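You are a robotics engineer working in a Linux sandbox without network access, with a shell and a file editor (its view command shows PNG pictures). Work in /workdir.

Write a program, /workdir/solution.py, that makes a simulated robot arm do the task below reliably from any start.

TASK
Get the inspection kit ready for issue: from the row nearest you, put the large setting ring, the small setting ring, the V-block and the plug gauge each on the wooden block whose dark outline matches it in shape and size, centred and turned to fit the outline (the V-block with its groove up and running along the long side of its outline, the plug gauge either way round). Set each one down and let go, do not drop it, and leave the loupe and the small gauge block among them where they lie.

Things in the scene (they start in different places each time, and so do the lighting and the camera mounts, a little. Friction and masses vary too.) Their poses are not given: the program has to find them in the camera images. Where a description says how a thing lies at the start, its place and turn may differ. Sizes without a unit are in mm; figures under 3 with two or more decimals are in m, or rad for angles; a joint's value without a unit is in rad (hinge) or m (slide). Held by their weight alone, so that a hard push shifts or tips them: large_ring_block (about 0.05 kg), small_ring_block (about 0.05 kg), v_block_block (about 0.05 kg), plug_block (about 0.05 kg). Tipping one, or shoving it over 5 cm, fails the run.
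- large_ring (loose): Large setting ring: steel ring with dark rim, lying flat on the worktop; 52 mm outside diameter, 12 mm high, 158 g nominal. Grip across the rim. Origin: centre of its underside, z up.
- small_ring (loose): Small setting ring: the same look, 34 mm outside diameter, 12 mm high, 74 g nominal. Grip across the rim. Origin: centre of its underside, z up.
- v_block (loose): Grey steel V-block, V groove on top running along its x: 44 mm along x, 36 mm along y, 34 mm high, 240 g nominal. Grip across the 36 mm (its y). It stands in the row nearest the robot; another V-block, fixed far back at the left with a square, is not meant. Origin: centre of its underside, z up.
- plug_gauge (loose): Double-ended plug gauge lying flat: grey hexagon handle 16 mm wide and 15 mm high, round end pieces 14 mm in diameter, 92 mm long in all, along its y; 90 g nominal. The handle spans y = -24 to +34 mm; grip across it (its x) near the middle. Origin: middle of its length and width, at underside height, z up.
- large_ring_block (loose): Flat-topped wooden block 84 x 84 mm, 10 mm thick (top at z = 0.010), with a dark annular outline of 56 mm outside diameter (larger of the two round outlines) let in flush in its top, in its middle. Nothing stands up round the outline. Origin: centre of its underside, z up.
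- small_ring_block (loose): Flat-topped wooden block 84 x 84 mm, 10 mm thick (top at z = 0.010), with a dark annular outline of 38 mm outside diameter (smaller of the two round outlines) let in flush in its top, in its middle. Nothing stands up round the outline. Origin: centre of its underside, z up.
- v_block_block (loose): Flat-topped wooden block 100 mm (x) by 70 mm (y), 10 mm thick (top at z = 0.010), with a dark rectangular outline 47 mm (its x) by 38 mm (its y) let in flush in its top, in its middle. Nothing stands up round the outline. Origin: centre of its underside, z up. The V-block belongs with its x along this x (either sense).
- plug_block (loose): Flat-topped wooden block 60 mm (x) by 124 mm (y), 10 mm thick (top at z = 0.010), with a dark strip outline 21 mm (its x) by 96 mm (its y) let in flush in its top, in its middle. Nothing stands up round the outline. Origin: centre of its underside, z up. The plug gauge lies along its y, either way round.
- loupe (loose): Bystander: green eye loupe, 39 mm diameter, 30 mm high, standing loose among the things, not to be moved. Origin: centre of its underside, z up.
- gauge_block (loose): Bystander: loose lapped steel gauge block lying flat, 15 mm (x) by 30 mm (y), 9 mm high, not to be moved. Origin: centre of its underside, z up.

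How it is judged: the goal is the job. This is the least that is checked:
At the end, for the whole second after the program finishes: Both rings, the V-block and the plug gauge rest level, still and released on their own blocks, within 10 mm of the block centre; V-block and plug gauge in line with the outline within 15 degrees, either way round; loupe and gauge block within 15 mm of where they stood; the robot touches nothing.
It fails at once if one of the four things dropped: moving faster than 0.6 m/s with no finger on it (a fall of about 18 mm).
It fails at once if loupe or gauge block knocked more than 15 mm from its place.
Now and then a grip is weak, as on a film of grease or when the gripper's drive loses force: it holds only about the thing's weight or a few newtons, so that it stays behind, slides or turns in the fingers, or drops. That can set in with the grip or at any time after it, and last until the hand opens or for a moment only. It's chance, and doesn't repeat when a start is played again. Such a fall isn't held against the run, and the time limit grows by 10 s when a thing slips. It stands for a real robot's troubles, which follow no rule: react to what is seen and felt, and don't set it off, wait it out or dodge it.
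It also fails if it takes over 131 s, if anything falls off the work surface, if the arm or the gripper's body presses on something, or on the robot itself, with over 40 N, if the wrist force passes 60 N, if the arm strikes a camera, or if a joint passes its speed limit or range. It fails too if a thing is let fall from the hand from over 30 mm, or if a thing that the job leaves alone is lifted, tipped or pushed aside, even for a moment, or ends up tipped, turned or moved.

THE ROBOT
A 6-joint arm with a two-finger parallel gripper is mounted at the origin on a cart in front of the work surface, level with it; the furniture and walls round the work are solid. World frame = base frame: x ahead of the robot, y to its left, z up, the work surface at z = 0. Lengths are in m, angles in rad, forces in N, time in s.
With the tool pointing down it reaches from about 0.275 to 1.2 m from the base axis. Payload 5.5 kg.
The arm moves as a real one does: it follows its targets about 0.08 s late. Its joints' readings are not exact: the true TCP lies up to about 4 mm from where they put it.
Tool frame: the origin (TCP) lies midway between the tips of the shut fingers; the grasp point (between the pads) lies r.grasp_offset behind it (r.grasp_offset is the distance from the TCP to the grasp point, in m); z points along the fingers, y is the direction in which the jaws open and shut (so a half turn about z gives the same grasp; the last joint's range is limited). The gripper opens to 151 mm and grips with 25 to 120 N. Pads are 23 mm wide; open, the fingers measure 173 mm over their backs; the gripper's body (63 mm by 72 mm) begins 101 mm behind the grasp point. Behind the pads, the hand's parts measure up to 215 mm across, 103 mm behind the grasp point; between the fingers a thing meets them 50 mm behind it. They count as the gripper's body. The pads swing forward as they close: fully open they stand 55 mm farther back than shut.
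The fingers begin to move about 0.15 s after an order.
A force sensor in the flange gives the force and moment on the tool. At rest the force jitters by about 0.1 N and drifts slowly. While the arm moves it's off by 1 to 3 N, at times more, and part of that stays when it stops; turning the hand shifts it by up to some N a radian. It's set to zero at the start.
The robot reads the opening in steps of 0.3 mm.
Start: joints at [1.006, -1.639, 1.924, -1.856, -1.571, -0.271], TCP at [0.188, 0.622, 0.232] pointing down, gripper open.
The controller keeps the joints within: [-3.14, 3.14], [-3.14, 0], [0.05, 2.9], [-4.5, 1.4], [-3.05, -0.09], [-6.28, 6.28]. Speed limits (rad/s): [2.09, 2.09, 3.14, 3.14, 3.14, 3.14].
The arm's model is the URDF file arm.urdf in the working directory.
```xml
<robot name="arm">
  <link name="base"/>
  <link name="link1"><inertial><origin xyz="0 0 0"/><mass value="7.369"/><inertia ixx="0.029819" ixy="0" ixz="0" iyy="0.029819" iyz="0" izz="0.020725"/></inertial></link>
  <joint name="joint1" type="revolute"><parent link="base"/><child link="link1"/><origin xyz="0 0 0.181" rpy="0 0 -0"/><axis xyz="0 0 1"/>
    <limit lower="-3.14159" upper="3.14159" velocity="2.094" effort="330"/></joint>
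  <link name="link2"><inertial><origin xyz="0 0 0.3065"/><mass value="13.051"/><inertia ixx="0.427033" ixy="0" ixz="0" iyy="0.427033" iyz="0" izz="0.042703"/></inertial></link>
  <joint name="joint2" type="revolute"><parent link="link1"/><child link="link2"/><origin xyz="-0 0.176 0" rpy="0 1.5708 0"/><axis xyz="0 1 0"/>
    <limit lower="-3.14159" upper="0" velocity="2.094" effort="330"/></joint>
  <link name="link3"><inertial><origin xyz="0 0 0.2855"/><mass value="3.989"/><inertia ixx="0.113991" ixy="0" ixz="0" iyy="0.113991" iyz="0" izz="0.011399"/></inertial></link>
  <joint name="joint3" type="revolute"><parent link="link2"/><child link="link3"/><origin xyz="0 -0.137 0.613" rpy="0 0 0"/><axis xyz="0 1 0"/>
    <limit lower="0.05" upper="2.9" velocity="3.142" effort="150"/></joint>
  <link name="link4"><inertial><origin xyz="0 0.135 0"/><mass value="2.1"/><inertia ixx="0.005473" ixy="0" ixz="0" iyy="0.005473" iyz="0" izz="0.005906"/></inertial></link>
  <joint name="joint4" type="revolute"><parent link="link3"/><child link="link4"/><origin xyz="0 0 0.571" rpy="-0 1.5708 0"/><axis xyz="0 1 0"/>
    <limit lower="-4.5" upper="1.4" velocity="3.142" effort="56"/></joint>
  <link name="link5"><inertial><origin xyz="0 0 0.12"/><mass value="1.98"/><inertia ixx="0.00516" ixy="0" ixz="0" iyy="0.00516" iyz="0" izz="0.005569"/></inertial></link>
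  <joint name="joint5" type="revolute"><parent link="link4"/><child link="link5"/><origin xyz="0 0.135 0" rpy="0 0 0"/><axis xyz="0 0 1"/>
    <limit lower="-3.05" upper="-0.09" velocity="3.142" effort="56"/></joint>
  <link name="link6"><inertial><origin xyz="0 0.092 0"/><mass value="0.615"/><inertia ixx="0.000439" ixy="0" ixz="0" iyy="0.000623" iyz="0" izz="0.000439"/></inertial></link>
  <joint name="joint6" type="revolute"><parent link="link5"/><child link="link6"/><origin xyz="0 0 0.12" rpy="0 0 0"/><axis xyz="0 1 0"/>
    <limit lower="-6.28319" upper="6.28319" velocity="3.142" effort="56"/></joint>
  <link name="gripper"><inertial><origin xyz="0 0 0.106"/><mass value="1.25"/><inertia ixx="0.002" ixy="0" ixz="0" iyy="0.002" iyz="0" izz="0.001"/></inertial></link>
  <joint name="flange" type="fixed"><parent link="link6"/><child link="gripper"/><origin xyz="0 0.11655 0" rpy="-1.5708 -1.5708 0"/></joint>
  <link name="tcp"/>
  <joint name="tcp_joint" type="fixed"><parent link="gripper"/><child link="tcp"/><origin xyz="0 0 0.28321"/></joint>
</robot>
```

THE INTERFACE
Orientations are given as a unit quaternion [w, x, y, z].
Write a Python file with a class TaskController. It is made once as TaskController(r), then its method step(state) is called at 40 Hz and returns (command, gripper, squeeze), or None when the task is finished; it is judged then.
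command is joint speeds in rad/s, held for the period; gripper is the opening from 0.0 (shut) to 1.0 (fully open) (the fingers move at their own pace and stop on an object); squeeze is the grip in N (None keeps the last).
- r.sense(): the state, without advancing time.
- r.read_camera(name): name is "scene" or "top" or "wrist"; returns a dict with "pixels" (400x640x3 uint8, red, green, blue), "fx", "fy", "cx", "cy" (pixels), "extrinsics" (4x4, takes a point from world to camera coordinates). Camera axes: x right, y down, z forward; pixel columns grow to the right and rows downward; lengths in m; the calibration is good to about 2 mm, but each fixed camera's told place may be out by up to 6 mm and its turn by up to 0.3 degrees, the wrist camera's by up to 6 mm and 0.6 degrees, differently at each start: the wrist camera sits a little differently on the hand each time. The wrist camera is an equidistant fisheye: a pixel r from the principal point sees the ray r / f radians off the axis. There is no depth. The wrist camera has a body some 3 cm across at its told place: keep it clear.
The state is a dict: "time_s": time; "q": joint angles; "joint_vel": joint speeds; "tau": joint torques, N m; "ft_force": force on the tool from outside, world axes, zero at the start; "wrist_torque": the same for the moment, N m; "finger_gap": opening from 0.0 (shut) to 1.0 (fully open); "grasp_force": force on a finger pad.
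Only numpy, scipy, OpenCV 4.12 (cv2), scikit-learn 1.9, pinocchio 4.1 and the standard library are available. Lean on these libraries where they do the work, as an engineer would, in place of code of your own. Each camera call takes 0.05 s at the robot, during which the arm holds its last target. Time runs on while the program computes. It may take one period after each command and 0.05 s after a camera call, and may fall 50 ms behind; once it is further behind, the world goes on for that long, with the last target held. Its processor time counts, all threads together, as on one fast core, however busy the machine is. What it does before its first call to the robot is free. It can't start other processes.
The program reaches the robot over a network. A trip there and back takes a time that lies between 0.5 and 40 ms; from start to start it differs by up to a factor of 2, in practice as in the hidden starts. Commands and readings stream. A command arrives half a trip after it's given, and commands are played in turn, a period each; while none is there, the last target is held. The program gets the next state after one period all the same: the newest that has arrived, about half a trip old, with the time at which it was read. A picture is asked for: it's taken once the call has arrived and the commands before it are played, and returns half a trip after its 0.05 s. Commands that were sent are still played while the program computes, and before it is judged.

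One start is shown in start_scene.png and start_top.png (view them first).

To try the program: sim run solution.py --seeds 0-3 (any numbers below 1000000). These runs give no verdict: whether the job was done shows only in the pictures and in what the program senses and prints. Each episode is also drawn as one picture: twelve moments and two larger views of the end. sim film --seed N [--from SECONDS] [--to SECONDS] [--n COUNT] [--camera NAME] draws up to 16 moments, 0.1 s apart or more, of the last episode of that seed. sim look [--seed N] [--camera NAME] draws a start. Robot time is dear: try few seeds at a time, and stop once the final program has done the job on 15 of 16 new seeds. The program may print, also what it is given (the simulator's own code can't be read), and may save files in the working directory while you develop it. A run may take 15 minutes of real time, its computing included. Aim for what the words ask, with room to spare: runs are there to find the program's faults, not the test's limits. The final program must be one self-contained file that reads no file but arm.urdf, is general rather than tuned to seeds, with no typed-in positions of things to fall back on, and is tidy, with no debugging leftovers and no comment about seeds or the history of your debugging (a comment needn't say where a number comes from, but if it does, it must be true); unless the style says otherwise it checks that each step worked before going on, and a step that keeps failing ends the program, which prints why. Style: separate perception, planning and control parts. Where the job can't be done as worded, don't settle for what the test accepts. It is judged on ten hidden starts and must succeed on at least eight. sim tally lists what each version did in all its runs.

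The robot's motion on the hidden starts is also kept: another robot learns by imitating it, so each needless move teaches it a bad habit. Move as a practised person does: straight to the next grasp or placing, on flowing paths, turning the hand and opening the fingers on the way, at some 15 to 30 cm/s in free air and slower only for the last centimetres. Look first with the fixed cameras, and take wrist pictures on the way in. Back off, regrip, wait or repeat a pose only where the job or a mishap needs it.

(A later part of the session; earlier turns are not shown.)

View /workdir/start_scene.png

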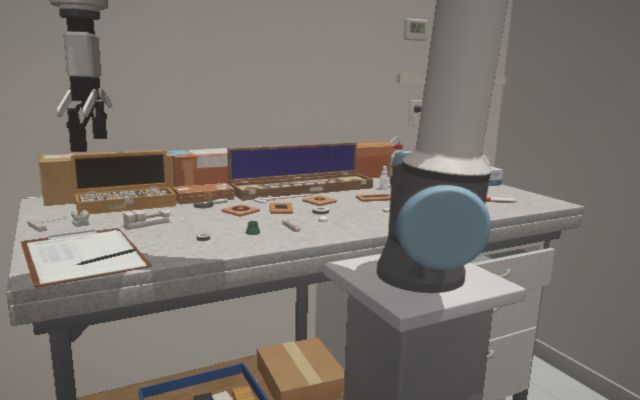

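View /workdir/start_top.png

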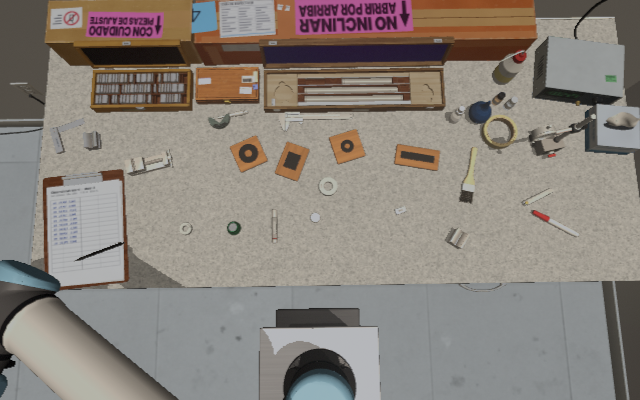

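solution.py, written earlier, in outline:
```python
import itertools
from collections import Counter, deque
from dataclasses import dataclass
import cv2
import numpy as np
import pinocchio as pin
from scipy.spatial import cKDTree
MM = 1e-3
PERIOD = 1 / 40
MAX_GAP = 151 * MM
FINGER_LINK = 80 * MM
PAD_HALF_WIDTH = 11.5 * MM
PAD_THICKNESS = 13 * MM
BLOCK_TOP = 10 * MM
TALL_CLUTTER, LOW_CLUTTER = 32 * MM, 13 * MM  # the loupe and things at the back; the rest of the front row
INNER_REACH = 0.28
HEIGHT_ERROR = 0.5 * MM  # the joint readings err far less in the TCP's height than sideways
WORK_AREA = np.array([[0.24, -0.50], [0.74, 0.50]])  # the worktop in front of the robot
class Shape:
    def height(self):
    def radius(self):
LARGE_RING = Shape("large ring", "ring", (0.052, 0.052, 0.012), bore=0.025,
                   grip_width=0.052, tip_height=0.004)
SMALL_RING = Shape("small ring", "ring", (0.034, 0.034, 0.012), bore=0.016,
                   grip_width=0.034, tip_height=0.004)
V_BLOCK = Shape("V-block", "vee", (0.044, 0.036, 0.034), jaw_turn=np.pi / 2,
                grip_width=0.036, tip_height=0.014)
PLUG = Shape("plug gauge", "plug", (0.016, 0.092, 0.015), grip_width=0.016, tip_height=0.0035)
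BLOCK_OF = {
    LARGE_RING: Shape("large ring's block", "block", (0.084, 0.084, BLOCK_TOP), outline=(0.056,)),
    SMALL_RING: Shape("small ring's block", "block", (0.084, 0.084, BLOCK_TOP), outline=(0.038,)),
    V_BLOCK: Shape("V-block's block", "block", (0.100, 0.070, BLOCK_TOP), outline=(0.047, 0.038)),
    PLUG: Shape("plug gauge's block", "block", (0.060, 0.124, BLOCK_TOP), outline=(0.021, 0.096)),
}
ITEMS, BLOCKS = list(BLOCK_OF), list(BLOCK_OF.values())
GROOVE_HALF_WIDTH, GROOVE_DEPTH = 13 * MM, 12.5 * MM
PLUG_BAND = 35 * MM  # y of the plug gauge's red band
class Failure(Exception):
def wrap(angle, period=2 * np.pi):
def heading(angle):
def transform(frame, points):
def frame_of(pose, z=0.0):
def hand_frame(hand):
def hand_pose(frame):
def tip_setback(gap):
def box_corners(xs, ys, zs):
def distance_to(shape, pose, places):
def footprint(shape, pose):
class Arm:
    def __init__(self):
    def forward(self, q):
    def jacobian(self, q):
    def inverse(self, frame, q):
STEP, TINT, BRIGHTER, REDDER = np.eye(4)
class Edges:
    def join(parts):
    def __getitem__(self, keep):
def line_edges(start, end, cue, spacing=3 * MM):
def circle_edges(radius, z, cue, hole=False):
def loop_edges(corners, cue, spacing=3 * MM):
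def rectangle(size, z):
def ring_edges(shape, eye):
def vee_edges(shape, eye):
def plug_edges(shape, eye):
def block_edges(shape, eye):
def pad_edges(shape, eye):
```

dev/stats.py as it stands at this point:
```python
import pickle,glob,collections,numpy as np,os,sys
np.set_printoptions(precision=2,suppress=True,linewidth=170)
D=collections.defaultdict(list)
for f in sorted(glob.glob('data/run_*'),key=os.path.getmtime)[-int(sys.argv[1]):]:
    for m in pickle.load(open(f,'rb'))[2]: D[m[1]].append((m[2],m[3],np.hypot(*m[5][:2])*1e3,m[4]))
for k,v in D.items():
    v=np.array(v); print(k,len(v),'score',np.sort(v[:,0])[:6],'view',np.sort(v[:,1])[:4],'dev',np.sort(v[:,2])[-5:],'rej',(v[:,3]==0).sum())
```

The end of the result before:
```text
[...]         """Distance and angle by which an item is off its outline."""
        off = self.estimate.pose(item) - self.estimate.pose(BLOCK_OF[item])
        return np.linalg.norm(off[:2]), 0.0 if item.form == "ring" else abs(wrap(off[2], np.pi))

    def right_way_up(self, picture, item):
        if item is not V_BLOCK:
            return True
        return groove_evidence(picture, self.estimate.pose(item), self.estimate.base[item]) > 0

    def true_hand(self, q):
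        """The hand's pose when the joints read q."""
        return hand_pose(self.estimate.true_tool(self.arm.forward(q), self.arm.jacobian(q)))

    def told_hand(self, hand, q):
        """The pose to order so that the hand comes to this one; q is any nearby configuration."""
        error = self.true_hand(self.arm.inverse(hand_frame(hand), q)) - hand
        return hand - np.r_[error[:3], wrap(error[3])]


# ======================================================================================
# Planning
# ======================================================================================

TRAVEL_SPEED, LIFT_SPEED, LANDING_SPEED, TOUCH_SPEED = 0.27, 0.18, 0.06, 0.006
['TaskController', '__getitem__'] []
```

```bash
cd /workdir; md5sum solution.py; sim run solution.py --seeds 100-107
```

```text
3d2ec3bf3f4f7f997f08b74ca09a5b04  solution.py
seed 100: ran (22.94 s, 0.48 s of it while the program computed)
  peaks (forces smoothed over 0.04 s; joint_speed as a share of its limit): {'wrist_N': 8.78, 'joint_speed': 0.27}
  printed:
    6.1 s, plug gauge: in place, seen 1.9 mm and 0.6 degrees off.
    10.8 s, large ring: in place, seen 1.3 mm and 0.0 degrees off.
    15.3 s, small ring: in place, seen 1.2 mm and 0.0 degrees off.
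    20.8 s, V-block: in place, seen 1.0 mm and 0.6 degrees off.
    The kit is ready.
seed 101: ran (27.46 s, 0.42 s of it while the program computed)
  peaks (forces smoothed over 0.04 s; joint_speed as a share of its limit): {'wrist_N': 7.17, 'joint_speed': 0.4}
  printed:
    3.7 s, large ring: it slipped out of the fingers.
    8.4 s, large ring: in place, seen 0.5 mm and 0.0 degrees off.
    10.9 s, small ring: it slipped out of the fingers.
    15.4 s, small ring: in place, seen 0.5 mm and 0.0 degrees off.
    20.6 s, plug gauge: in place, seen 0.7 mm and 0.1 degrees off.
    25.3 s, V-block: in place, seen 0.2 mm and 0.1 degrees off.
    The kit is ready.
seed 102: ran (23.12 s, 0.26 s of it while the program computed)
  peaks (forces smoothed over 0.04 s; joint_speed as a share of its limit): {'wrist_N': 9.6, 'joint_speed': 0.6}
  printed:
    5.7 s, small ring: in place, seen 0.9 mm and 0.0 degrees off.
    10.8 s, large ring: in place, seen 0.8 mm and 0.0 degrees off.
    15.1 s, V-block: in place, seen 0.2 mm and 0.3 degrees off.
    20.9 s, plug gauge: in place, seen 0.7 mm and 0.9 degrees off.
    The kit is ready.
seed 103: ran (22.21 s, 0.49 s of it while the program computed)
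  peaks (forces smoothed over 0.04 s; joint_speed as a share of its limit): {'wrist_N': 7.99, 'joint_speed': 0.44}
  printed:
    5.5 s, plug gauge: in place, seen 0.9 mm and 0.7 degrees off.
    10.5 s, large ring: in place, seen 0.6 mm and 0.0 degrees off.
    16.0 s, V-block: in place, seen 0.3 mm and 0.0 degrees off.
    20.0 s, small ring: in place, seen 0.4 mm and 0.0 degrees off.
    The kit is ready.
seed 104: ran (21.62 s, 0.33 s of it while the program computed)
  peaks (forces smoothed over 0.04 s; joint_speed as a share of its limit): {'wrist_N': 8.74, 'joint_speed': 0.41}
  printed:
    5.2 s, small ring: in place, seen 0.2 mm and 0.0 degrees off.
    10.5 s, plug gauge: in place, seen 0.7 mm and 0.5 degrees off.
    15.4 s, V-block: in place, seen 0.4 mm and 0.4 degrees off.
    19.4 s, large ring: in place, seen 0.6 mm and 0.0 degrees off.
    The kit is ready.
seed 105: ran (27.36 s, 0.42 s of it while the program computed)
  peaks (forces smoothed over 0.04 s; joint_speed as a share of its limit): {'wrist_N': 8.05, 'joint_speed': 0.38}
  printed:
    7.0 s, small ring: in place, seen 1.2 mm and 0.0 degrees off.
    11.2 s, plug gauge: in place, seen 1.0 mm and 1.9 degrees off.
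    14.4 s, large ring: it slipped out of the fingers.
    20.7 s, large ring: in place, seen 0.7 mm and 0.0 degrees off.
    25.2 s, V-block: in place, seen 0.6 mm and 0.0 degrees off.
    The kit is ready.
seed 106: ran (21.56 s, 0.57 s of it while the program computed)
  peaks (forces smoothed over 0.04 s; joint_speed as a share of its limit): {'wrist_N': 7.71, 'joint_speed': 0.48}
  printed:
    5.5 s, small ring: in place, seen 0.5 mm and 0.0 degrees off.
    10.7 s, plug gauge: in place, seen 0.5 mm and 0.3 degrees off.
    14.5 s, large ring: in place, seen 0.3 mm and 0.0 degrees off.
    19.4 s, V-block: in place, seen 0.4 mm and 0.6 degrees off.
    The kit is ready.
seed 107: ran (23.55 s, 0.41 s of it while the program computed)
  peaks (forces smoothed over 0.04 s; joint_speed as a share of its limit): {'wrist_N': 8.79, 'joint_speed': 0.42}
  printed:
    5.7 s, large ring: in place, seen 0.4 mm and 0.0 degrees off.
    9.7 s, small ring: it may have shifted in the fingers.
    11.3 s, small ring: in place, seen 0.3 mm and 0.0 degrees off.
    16.9 s, plug gauge: in place, seen 0.4 mm and 0.7 degrees off.
    21.4 s, V-block: in place, seen 0.4 mm and 0.7 degrees off.
    The kit is ready.
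seed 100 drawn, picture: /workdir/pics/film_63_100.png
seed 101 drawn, picture: /workdir/pics/film_63_101.png
seed 102 drawn, picture: /workdir/pics/film_63_102.png
seed 103 drawn, picture: /workdir/pics/film_63_103.png
seed 104 drawn, picture: /workdir/pics/film_63_104.png
seed 105 drawn, picture: /workdir/pics/film_63_105.png
seed 106 drawn, picture: /workdir/pics/film_63_106.png
seed 107 drawn, picture: /workdir/pics/film_63_107.png
8 run
```

```bash
cd /workdir; sim film --seed 101 --from 2.7 --to 4.2 --n 16 --camera wrist; sim film --seed 105 --from 13.0 --to 14.6 --n 16 --camera wrist; sim run dev/dbg.py --seeds 101;  python3 - <<'E'
import pickle,glob,numpy as np,sys,os,cv2
sys.path.insert(0,'.'); from solution import *
for f in sorted(glob.glob('data/run_*'),key=os.path.getmtime)[-4:]:
    log=pickle.load(open(f,'rb'))[0]; o=[]
    for a,b in zip(log,log[1:]):
        if a['held'] is None and b['held']: g=b['held']; z0=b['hand'][2]; o.append(f"gap {g*1e3:.1f} tip {(z0+tip_setback(g)-.0004)*1e3:.1f} |")
    print(*o)
ims=[cv2.imread(f'pics/film_63_{s}.png')[675:] for s in range(100,108)]
ims=[np.hstack([i[:,:600][:330],i[100:265,750:1100].repeat(2,0).repeat(2,1)]) for i in ims]
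cv2.imwrite('m.png',np.vstack(ims[:4])); cv2.imwrite('m2.png',np.vstack(ims[4:]))
E
ls -t pics | head -4
```

View /workdir/m.png

View /workdir/m2.png

```text
picture: /workdir/pics/part_0_101.png
picture: /workdir/pics/part_1_105.png
seed 101: ran (24.7 s, 0.33 s of it while the program computed)
  peaks (forces smoothed over 0.04 s; joint_speed as a share of its limit): {'wrist_N': 7.11, 'joint_speed': 0.4}
  printed:
    3.8 s, large ring: it slipped out of the fingers.
    8.3 s, large ring: in place, seen 0.6 mm and 0.0 degrees off.
    12.7 s, small ring: in place, seen 0.4 mm and 0.0 degrees off.
    17.9 s, plug gauge: in place, seen 0.7 mm and 0.0 degrees off.
    22.6 s, V-block: in place, seen 0.4 mm and 0.2 degrees off.
    The kit is ready.
    log 104634254
seed 101 drawn, picture: /workdir/pics/film_64_101.png
1 run
gap 50.3 tip 3.3 | gap 14.1 tip 2.7 | gap 14.1 tip 12.8 | gap 32.2 tip 2.9 | gap 32.2 tip 13.3 | gap 34.9 tip 12.8 |
gap 14.1 tip 2.8 | gap 14.1 tip 12.9 | gap 31.9 tip 3.2 | gap 32.2 tip 3.0 | gap 50.3 tip 2.8 | gap 50.6 tip 2.7 | gap 35.2 tip 12.7 |
gap 31.9 tip 3.4 | gap 14.1 tip 2.9 | gap 14.1 tip 2.8 | gap 34.9 tip 13.1 | gap 49.9 tip 3.2 |
gap 49.9 tip 3.5 | gap 49.9 tip 3.5 | gap 32.2 tip 3.3 | gap 14.1 tip 2.8 | gap 34.9 tip 13.2 |
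film_64_101.png
part_1_105.png
part_0_101.png
film_63_107.png
```

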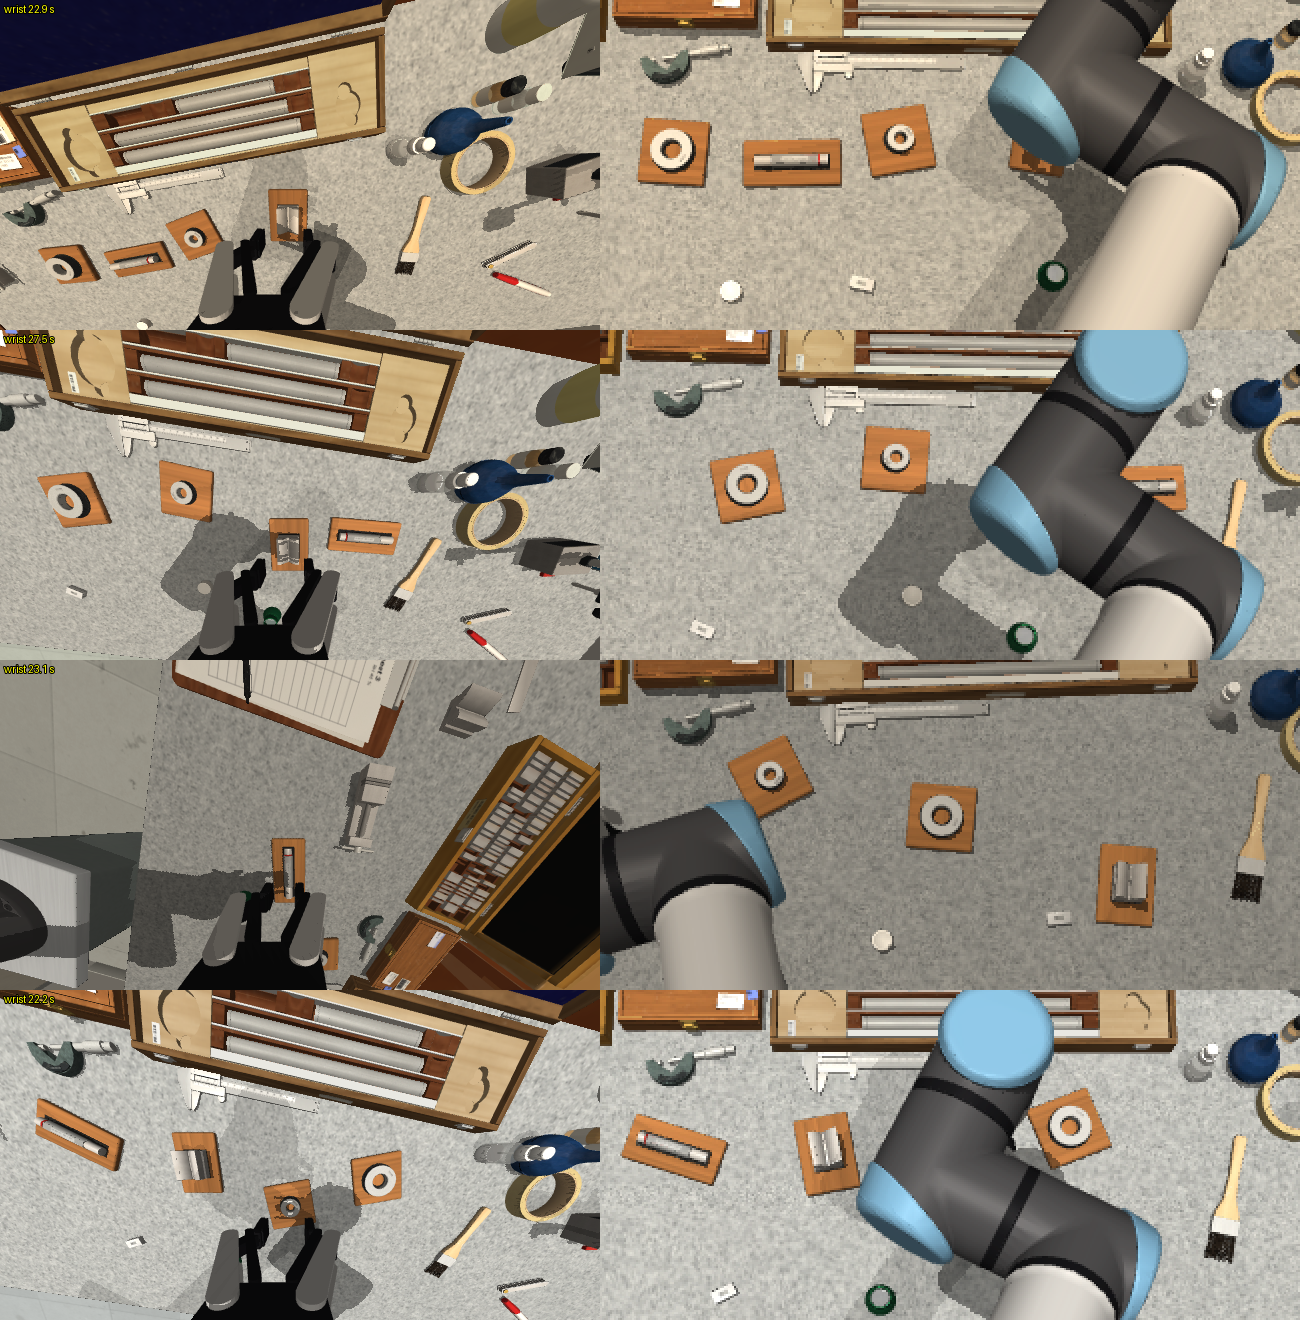

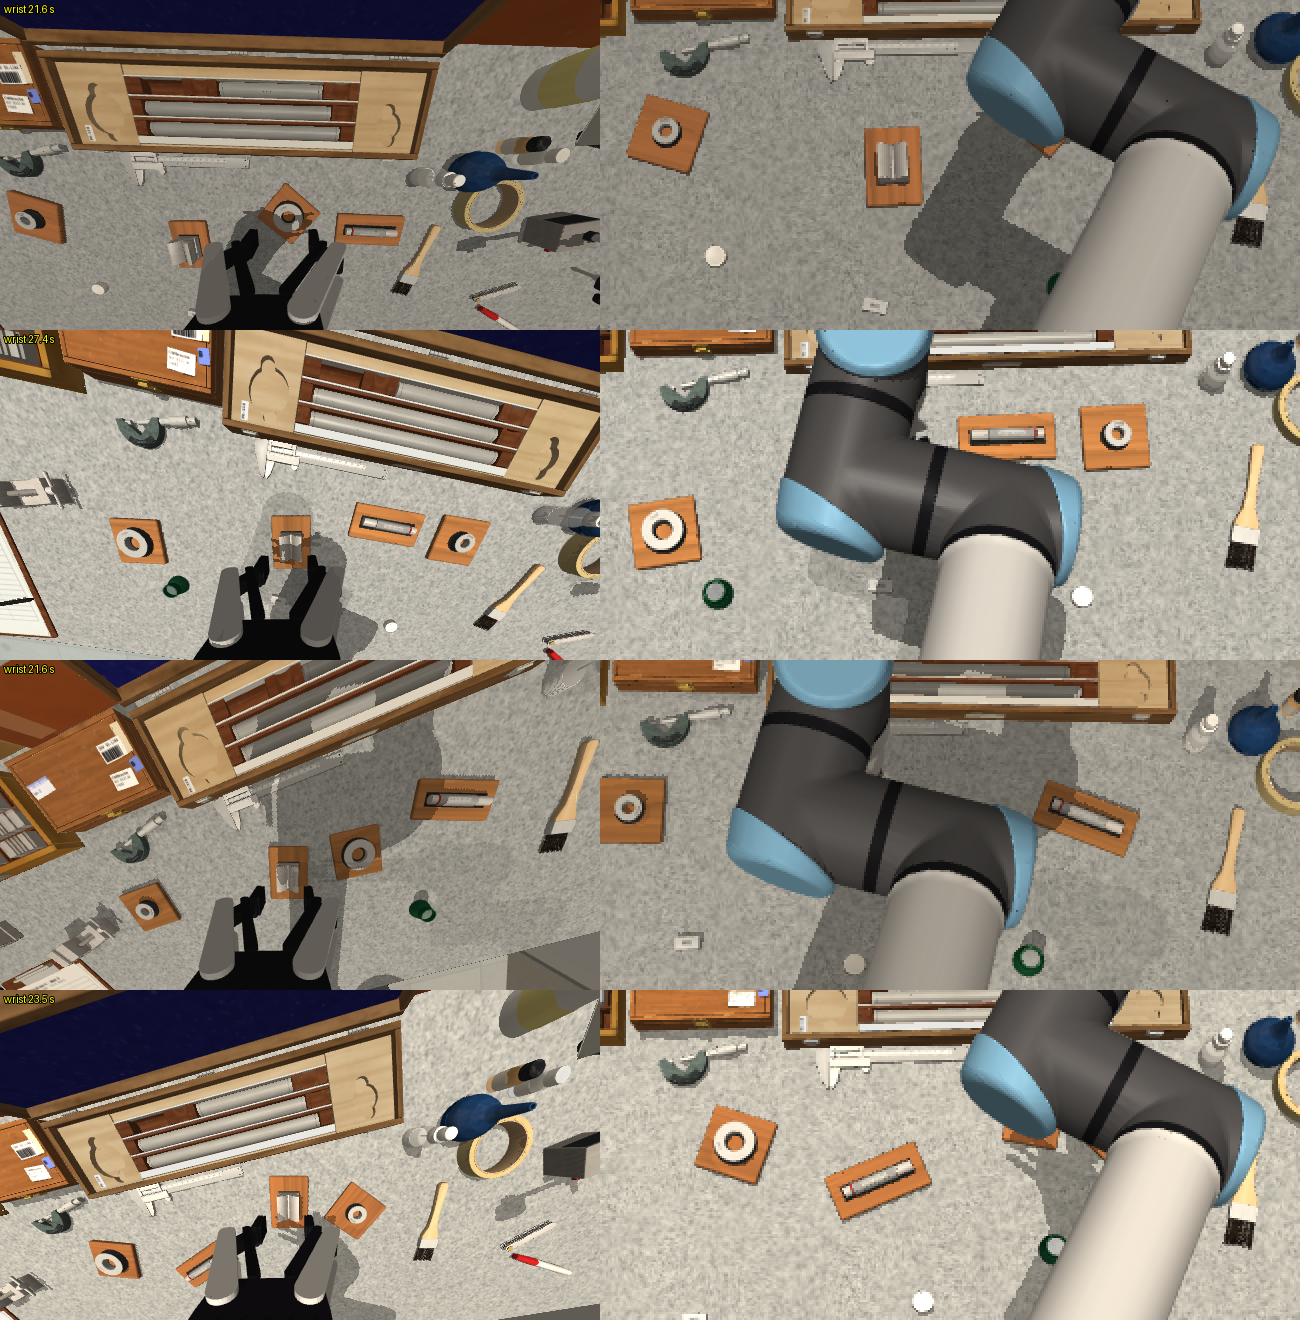

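```bash
cd /workdir; python3 dev/show.py | head -20; python3 - <<'E'
import pickle,numpy as np
log=pickle.load(open(f'data/run_104634254.pkl','rb'))[0]
for l in log:
    if 3.0<l['time_s']<4.0 or 6.0<l['time_s']<6.6: print(f"{l['time_s']:.3f}",np.round(l['pose'][:3]*1e3,1),np.round(l['hand'][2]*1e3,1),np.round(l['ft_force'],1),round(l['finger_gap']*151,1),round(l['grasp_force'],1),l['held'] is not None)
E
```

View /workdir/pics/part_0_101.png

View /workdir/pics/part_1_105.png

```text
0 1.83
     fingertips           0.98 1.00 True [-1.9 -4.6  0.1] 12
     large ring's block   0.93 1.00 True [-1.2 -8.6 -0. ] 21
1 2.31
     fingertips           0.98 1.00 True [0.  0.1 0.1] 12
     large ring           0.62 0.99 True [-1.1  3.   0. ] 10
     large ring's block   0.93 0.62 True [-1.1  0.3 -0. ] 4
2 4.79
     fingertips           0.98 1.00 True [0.  0.1 0.1] 12
     large ring           0.54 1.00 True [-0.9 -0.2  0. ] 6
     large ring           0.17 1.00 False [0.5 1.3 0. ] 6
     large ring           0.12 1.00 False [-2.1 -1.5  0. ] 6
     large ring           0.54 1.00 True [ 0. -0.  0.] 13
3 5.17
     fingertips           0.98 1.00 True [0. 0. 0.] 12
     large ring           0.64 1.00 True [0.3 0.1 0. ] 13
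4 7.04
     large ring           0.78 0.71 True [0.6 0.6 0. ] 10
     large ring's block   0.81 0.10 False [-0.1  1.2  0. ] 4
5 8.35
3.017 [ 5.314e+02  3.681e+02 -4.000e-01] 0.3 [-0.6 -0.3 -0.1] 72.0 0.0 False
3.042 [ 5.314e+02  3.681e+02 -4.000e-01] -0.1 [-0.8 -0.1  0. ] 72.0 0.0 False
3.067 [ 5.314e+02  3.681e+02 -4.000e-01] -0.3 [-0.6 -0.   0.3] 72.0 0.0 False
3.092 [ 5.314e+02  3.681e+02 -4.000e-01] -0.4 [-0.4  0.4 -0.1] 69.6 0.0 False
3.117 [ 5.314e+02  3.681e+02 -4.000e-01] -0.5 [-0.1  0.1 -0.5] 65.9 0.0 False
3.142 [ 5.314e+02  3.681e+02 -4.000e-01] -0.5 [-0.3  0.1 -0.3] 62.2 0.0 False
3.167 [ 5.314e+02  3.681e+02 -4.000e-01] -0.5 [-0.4  0.2  0.3] 58.5 0.0 False
3.192 [ 5.314e+02  3.681e+02 -4.000e-01] -0.5 [-0.5 -0.2  0.2] 56.4 0.0 False
3.217 [ 5.314e+02  3.681e+02 -4.000e-01] -0.4 [-0.7  0.1  0.2] 54.8 0.0 False
3.242 [ 5.314e+02  3.681e+02 -4.000e-01] -0.4 [-0.4  0.3  0.7] 53.6 0.0 False
3.267 [ 5.314e+02  3.681e+02 -4.000e-01] -0.4 [-0.7  0.   0.5] 52.4 0.0 False
3.292 [ 5.314e+02  3.681e+02 -4.000e-01] -0.4 [-2.5 -1.1  8.1] 51.2 8.3 False
3.317 [ 5.314e+02  3.681e+02 -4.000e-01] -0.2 [-1.5 -0.2  7.3] 50.3 22.0 False
3.342 [ 5.314e+02  3.681e+02 -4.000e-01] -0.0 [-1.2 -0.6  4.8] 49.9 25.2 False
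3.367 [ 5.314e+02  3.681e+02 -4.000e-01] -0.1 [-0.7  0.2  5.5] 49.9 25.2 True
3.392 [ 5.314e+02  3.681e+02 -2.000e-01] -0.1 [-0.9  0.   5.1] 49.9 25.2 True
3.417 [5.314e+02 3.680e+02 4.000e-01] -0.0 [-0.4 -0.   4.9] 49.9 25.2 True
3.442 [531.4 368.    1.4] -0.0 [1.1 0.4 2.9] 49.9 25.5 True
3.467 [531.6 367.7   3.1] 0.1 [ 0.8 -0.5 -1.3] 49.9 26.1 True
3.492 [531.8 367.2   5.5] 0.3 [ 0.4 -0.5 -2.5] 49.9 26.2 True
3.517 [532.1 366.4   8.6] 0.9 [ 0.4 -0.2 -3. ] 49.9 26.2 True
3.542 [532.7 365.2  12.2] 2.0 [ 0.1  0.2 -2.3] 49.9 26.2 True
3.567 [533.6 363.3  15.9] 3.7 [-0.2  0.4 -4. ] 49.9 26.2 True
3.592 [534.7 360.9  19.5] 6.0 [-1.8  0.6 -3.4] 49.9 26.2 True
3.617 [536.  357.9  22.6] 8.9 [-1.5  0.9 -2.6] 49.9 26.2 True
3.642 [537.7 354.2  25. ] 12.2 [-1.2  1.6 -2.1] 49.9 26.2 True
3.667 [539.7 349.9  26.7] 15.7 [-1.   1.7 -0.6] 49.9 26.2 True
3.692 [541.9 345.1  27.7] 19.0 [-1.   1.9 -0.6] 49.9 26.2 True
3.717 [544.3 339.8  28.3] 21.9 [-1.5  1.9  1. ] 50.9 12.9 True
3.742 [546.9 334.2  28.5] 24.3 [-1.7  2.8  1.8] 50.9 12.3 True
3.767 [549.6 328.3  28.5] 26.1 [-1.1  3.3  1.6] 50.9 9.9 True
3.792 [552.3 322.3  28.5] 27.3 [-0.3  2.5  2.5] 50.6 0.8 True
3.817 [554.9 316.6  30. ] 28.1 [-1.2  1.4  1.9] 45.0 0.0 False
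3.842 [557.1 311.7  33. ] 28.5 [0.3 0.6 0.5] 40.8 0.0 False
3.867 [558.8 308.   36. ] 28.9 [ 0.4  1.1 -1. ] 39.8 0.0 False
3.892 [559.9 305.7  39. ] 29.8 [-0.7  0.1 -1.3] 39.5 0.0 False
3.917 [560.4 304.6  40.5] 31.3 [ 1.3 -2.2 -0.3] 39.5 0.0 False
3.942 [560.5 304.3  40.5] 33.5 [ 0.2 -2.2 -0.9] 39.5 0.0 False
3.967 [560.5 304.3  40.5] 35.9 [-0.9 -1.9  0.7] 39.5 0.0 False
3.992 [560.5 304.3  40.5] 38.0 [ 1.2 -1.3  1.7] 39.5 0.0 False
6.017 [ 5.465e+02  3.351e+02 -4.000e-01] -0.5 [-0.7  0.3  0.3] 58.5 0.0 False
6.042 [ 5.465e+02  3.351e+02 -4.000e-01] -0.5 [-0.5  0.5  0.7] 56.4 0.0 False
6.067 [ 5.465e+02  3.351e+02 -4.000e-01] -0.5 [-0.7  0.5  0.5] 54.8 0.0 False
6.092 [ 5.465e+02  3.351e+02 -4.000e-01] -0.5 [-0.7  0.4  0.6] 53.6 0.0 False
6.117 [ 5.465e+02  3.351e+02 -4.000e-01] -0.5 [-0.6  0.1  0.3] 52.4 0.0 False
6.142 [ 5.465e+02  3.351e+02 -4.000e-01] -0.4 [-2.9 -0.5  8.4] 51.2 8.1 False
6.167 [ 5.465e+02  3.351e+02 -4.000e-01] -0.2 [-1.9  0.3  8.1] 50.3 22.0 False
6.192 [ 5.465e+02  3.351e+02 -4.000e-01] -0.1 [-1.3 -0.2  4.9] 49.9 25.2 False
6.217 [ 5.465e+02  3.351e+02 -4.000e-01] -0.1 [-1.2 -0.1  5.7] 49.9 25.2 True
6.242 [ 5.465e+02  3.351e+02 -2.000e-01] -0.1 [-1.   0.3  5.6] 49.9 25.2 True
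6.267 [5.465e+02 3.351e+02 3.000e-01] -0.1 [-1.2  0.4  5. ] 49.9 25.2 True
6.292 [546.5 335.    1.4] -0.0 [0.  0.5 2.8] 49.9 25.5 True
6.317 [546.6 334.8   3.1] 0.0 [-0.4  0.9 -1. ] 49.9 25.8 True
6.342 [546.9 334.3   5.5] 0.3 [ 0.1  0.8 -2. ] 49.9 25.8 True
6.367 [547.2 333.4   8.6] 0.8 [-0.5  1.  -2.5] 49.9 25.8 True
6.392 [547.8 332.1  12.1] 1.9 [-0.6  1.3 -2.7] 49.9 25.7 True
6.417 [548.7 330.3  15.9] 3.6 [-0.2  0.  -3.9] 49.9 25.7 True
6.442 [549.8 327.8  19.5] 6.0 [-0.4  0.3 -3.9] 49.9 25.7 True
6.467 [551.2 324.7  22.6] 8.9 [ 0.5  0.4 -3.5] 49.9 25.7 True
6.492 [552.9 320.9  25. ] 12.2 [-1.2  1.1 -3. ] 49.9 25.8 True
6.517 [554.9 316.5  26.7] 15.6 [-1.4  2.  -1.8] 49.9 25.8 True
6.542 [557.2 311.6  27.7] 18.9 [-0.6  1.7 -0.6] 49.9 25.8 True
6.567 [559.7 306.2  28.2] 21.9 [-1.5  2.1  0.1] 49.9 25.8 True
6.592 [562.3 300.4  28.5] 24.3 [-1.2  1.7  0. ] 49.9 25.8 True
```

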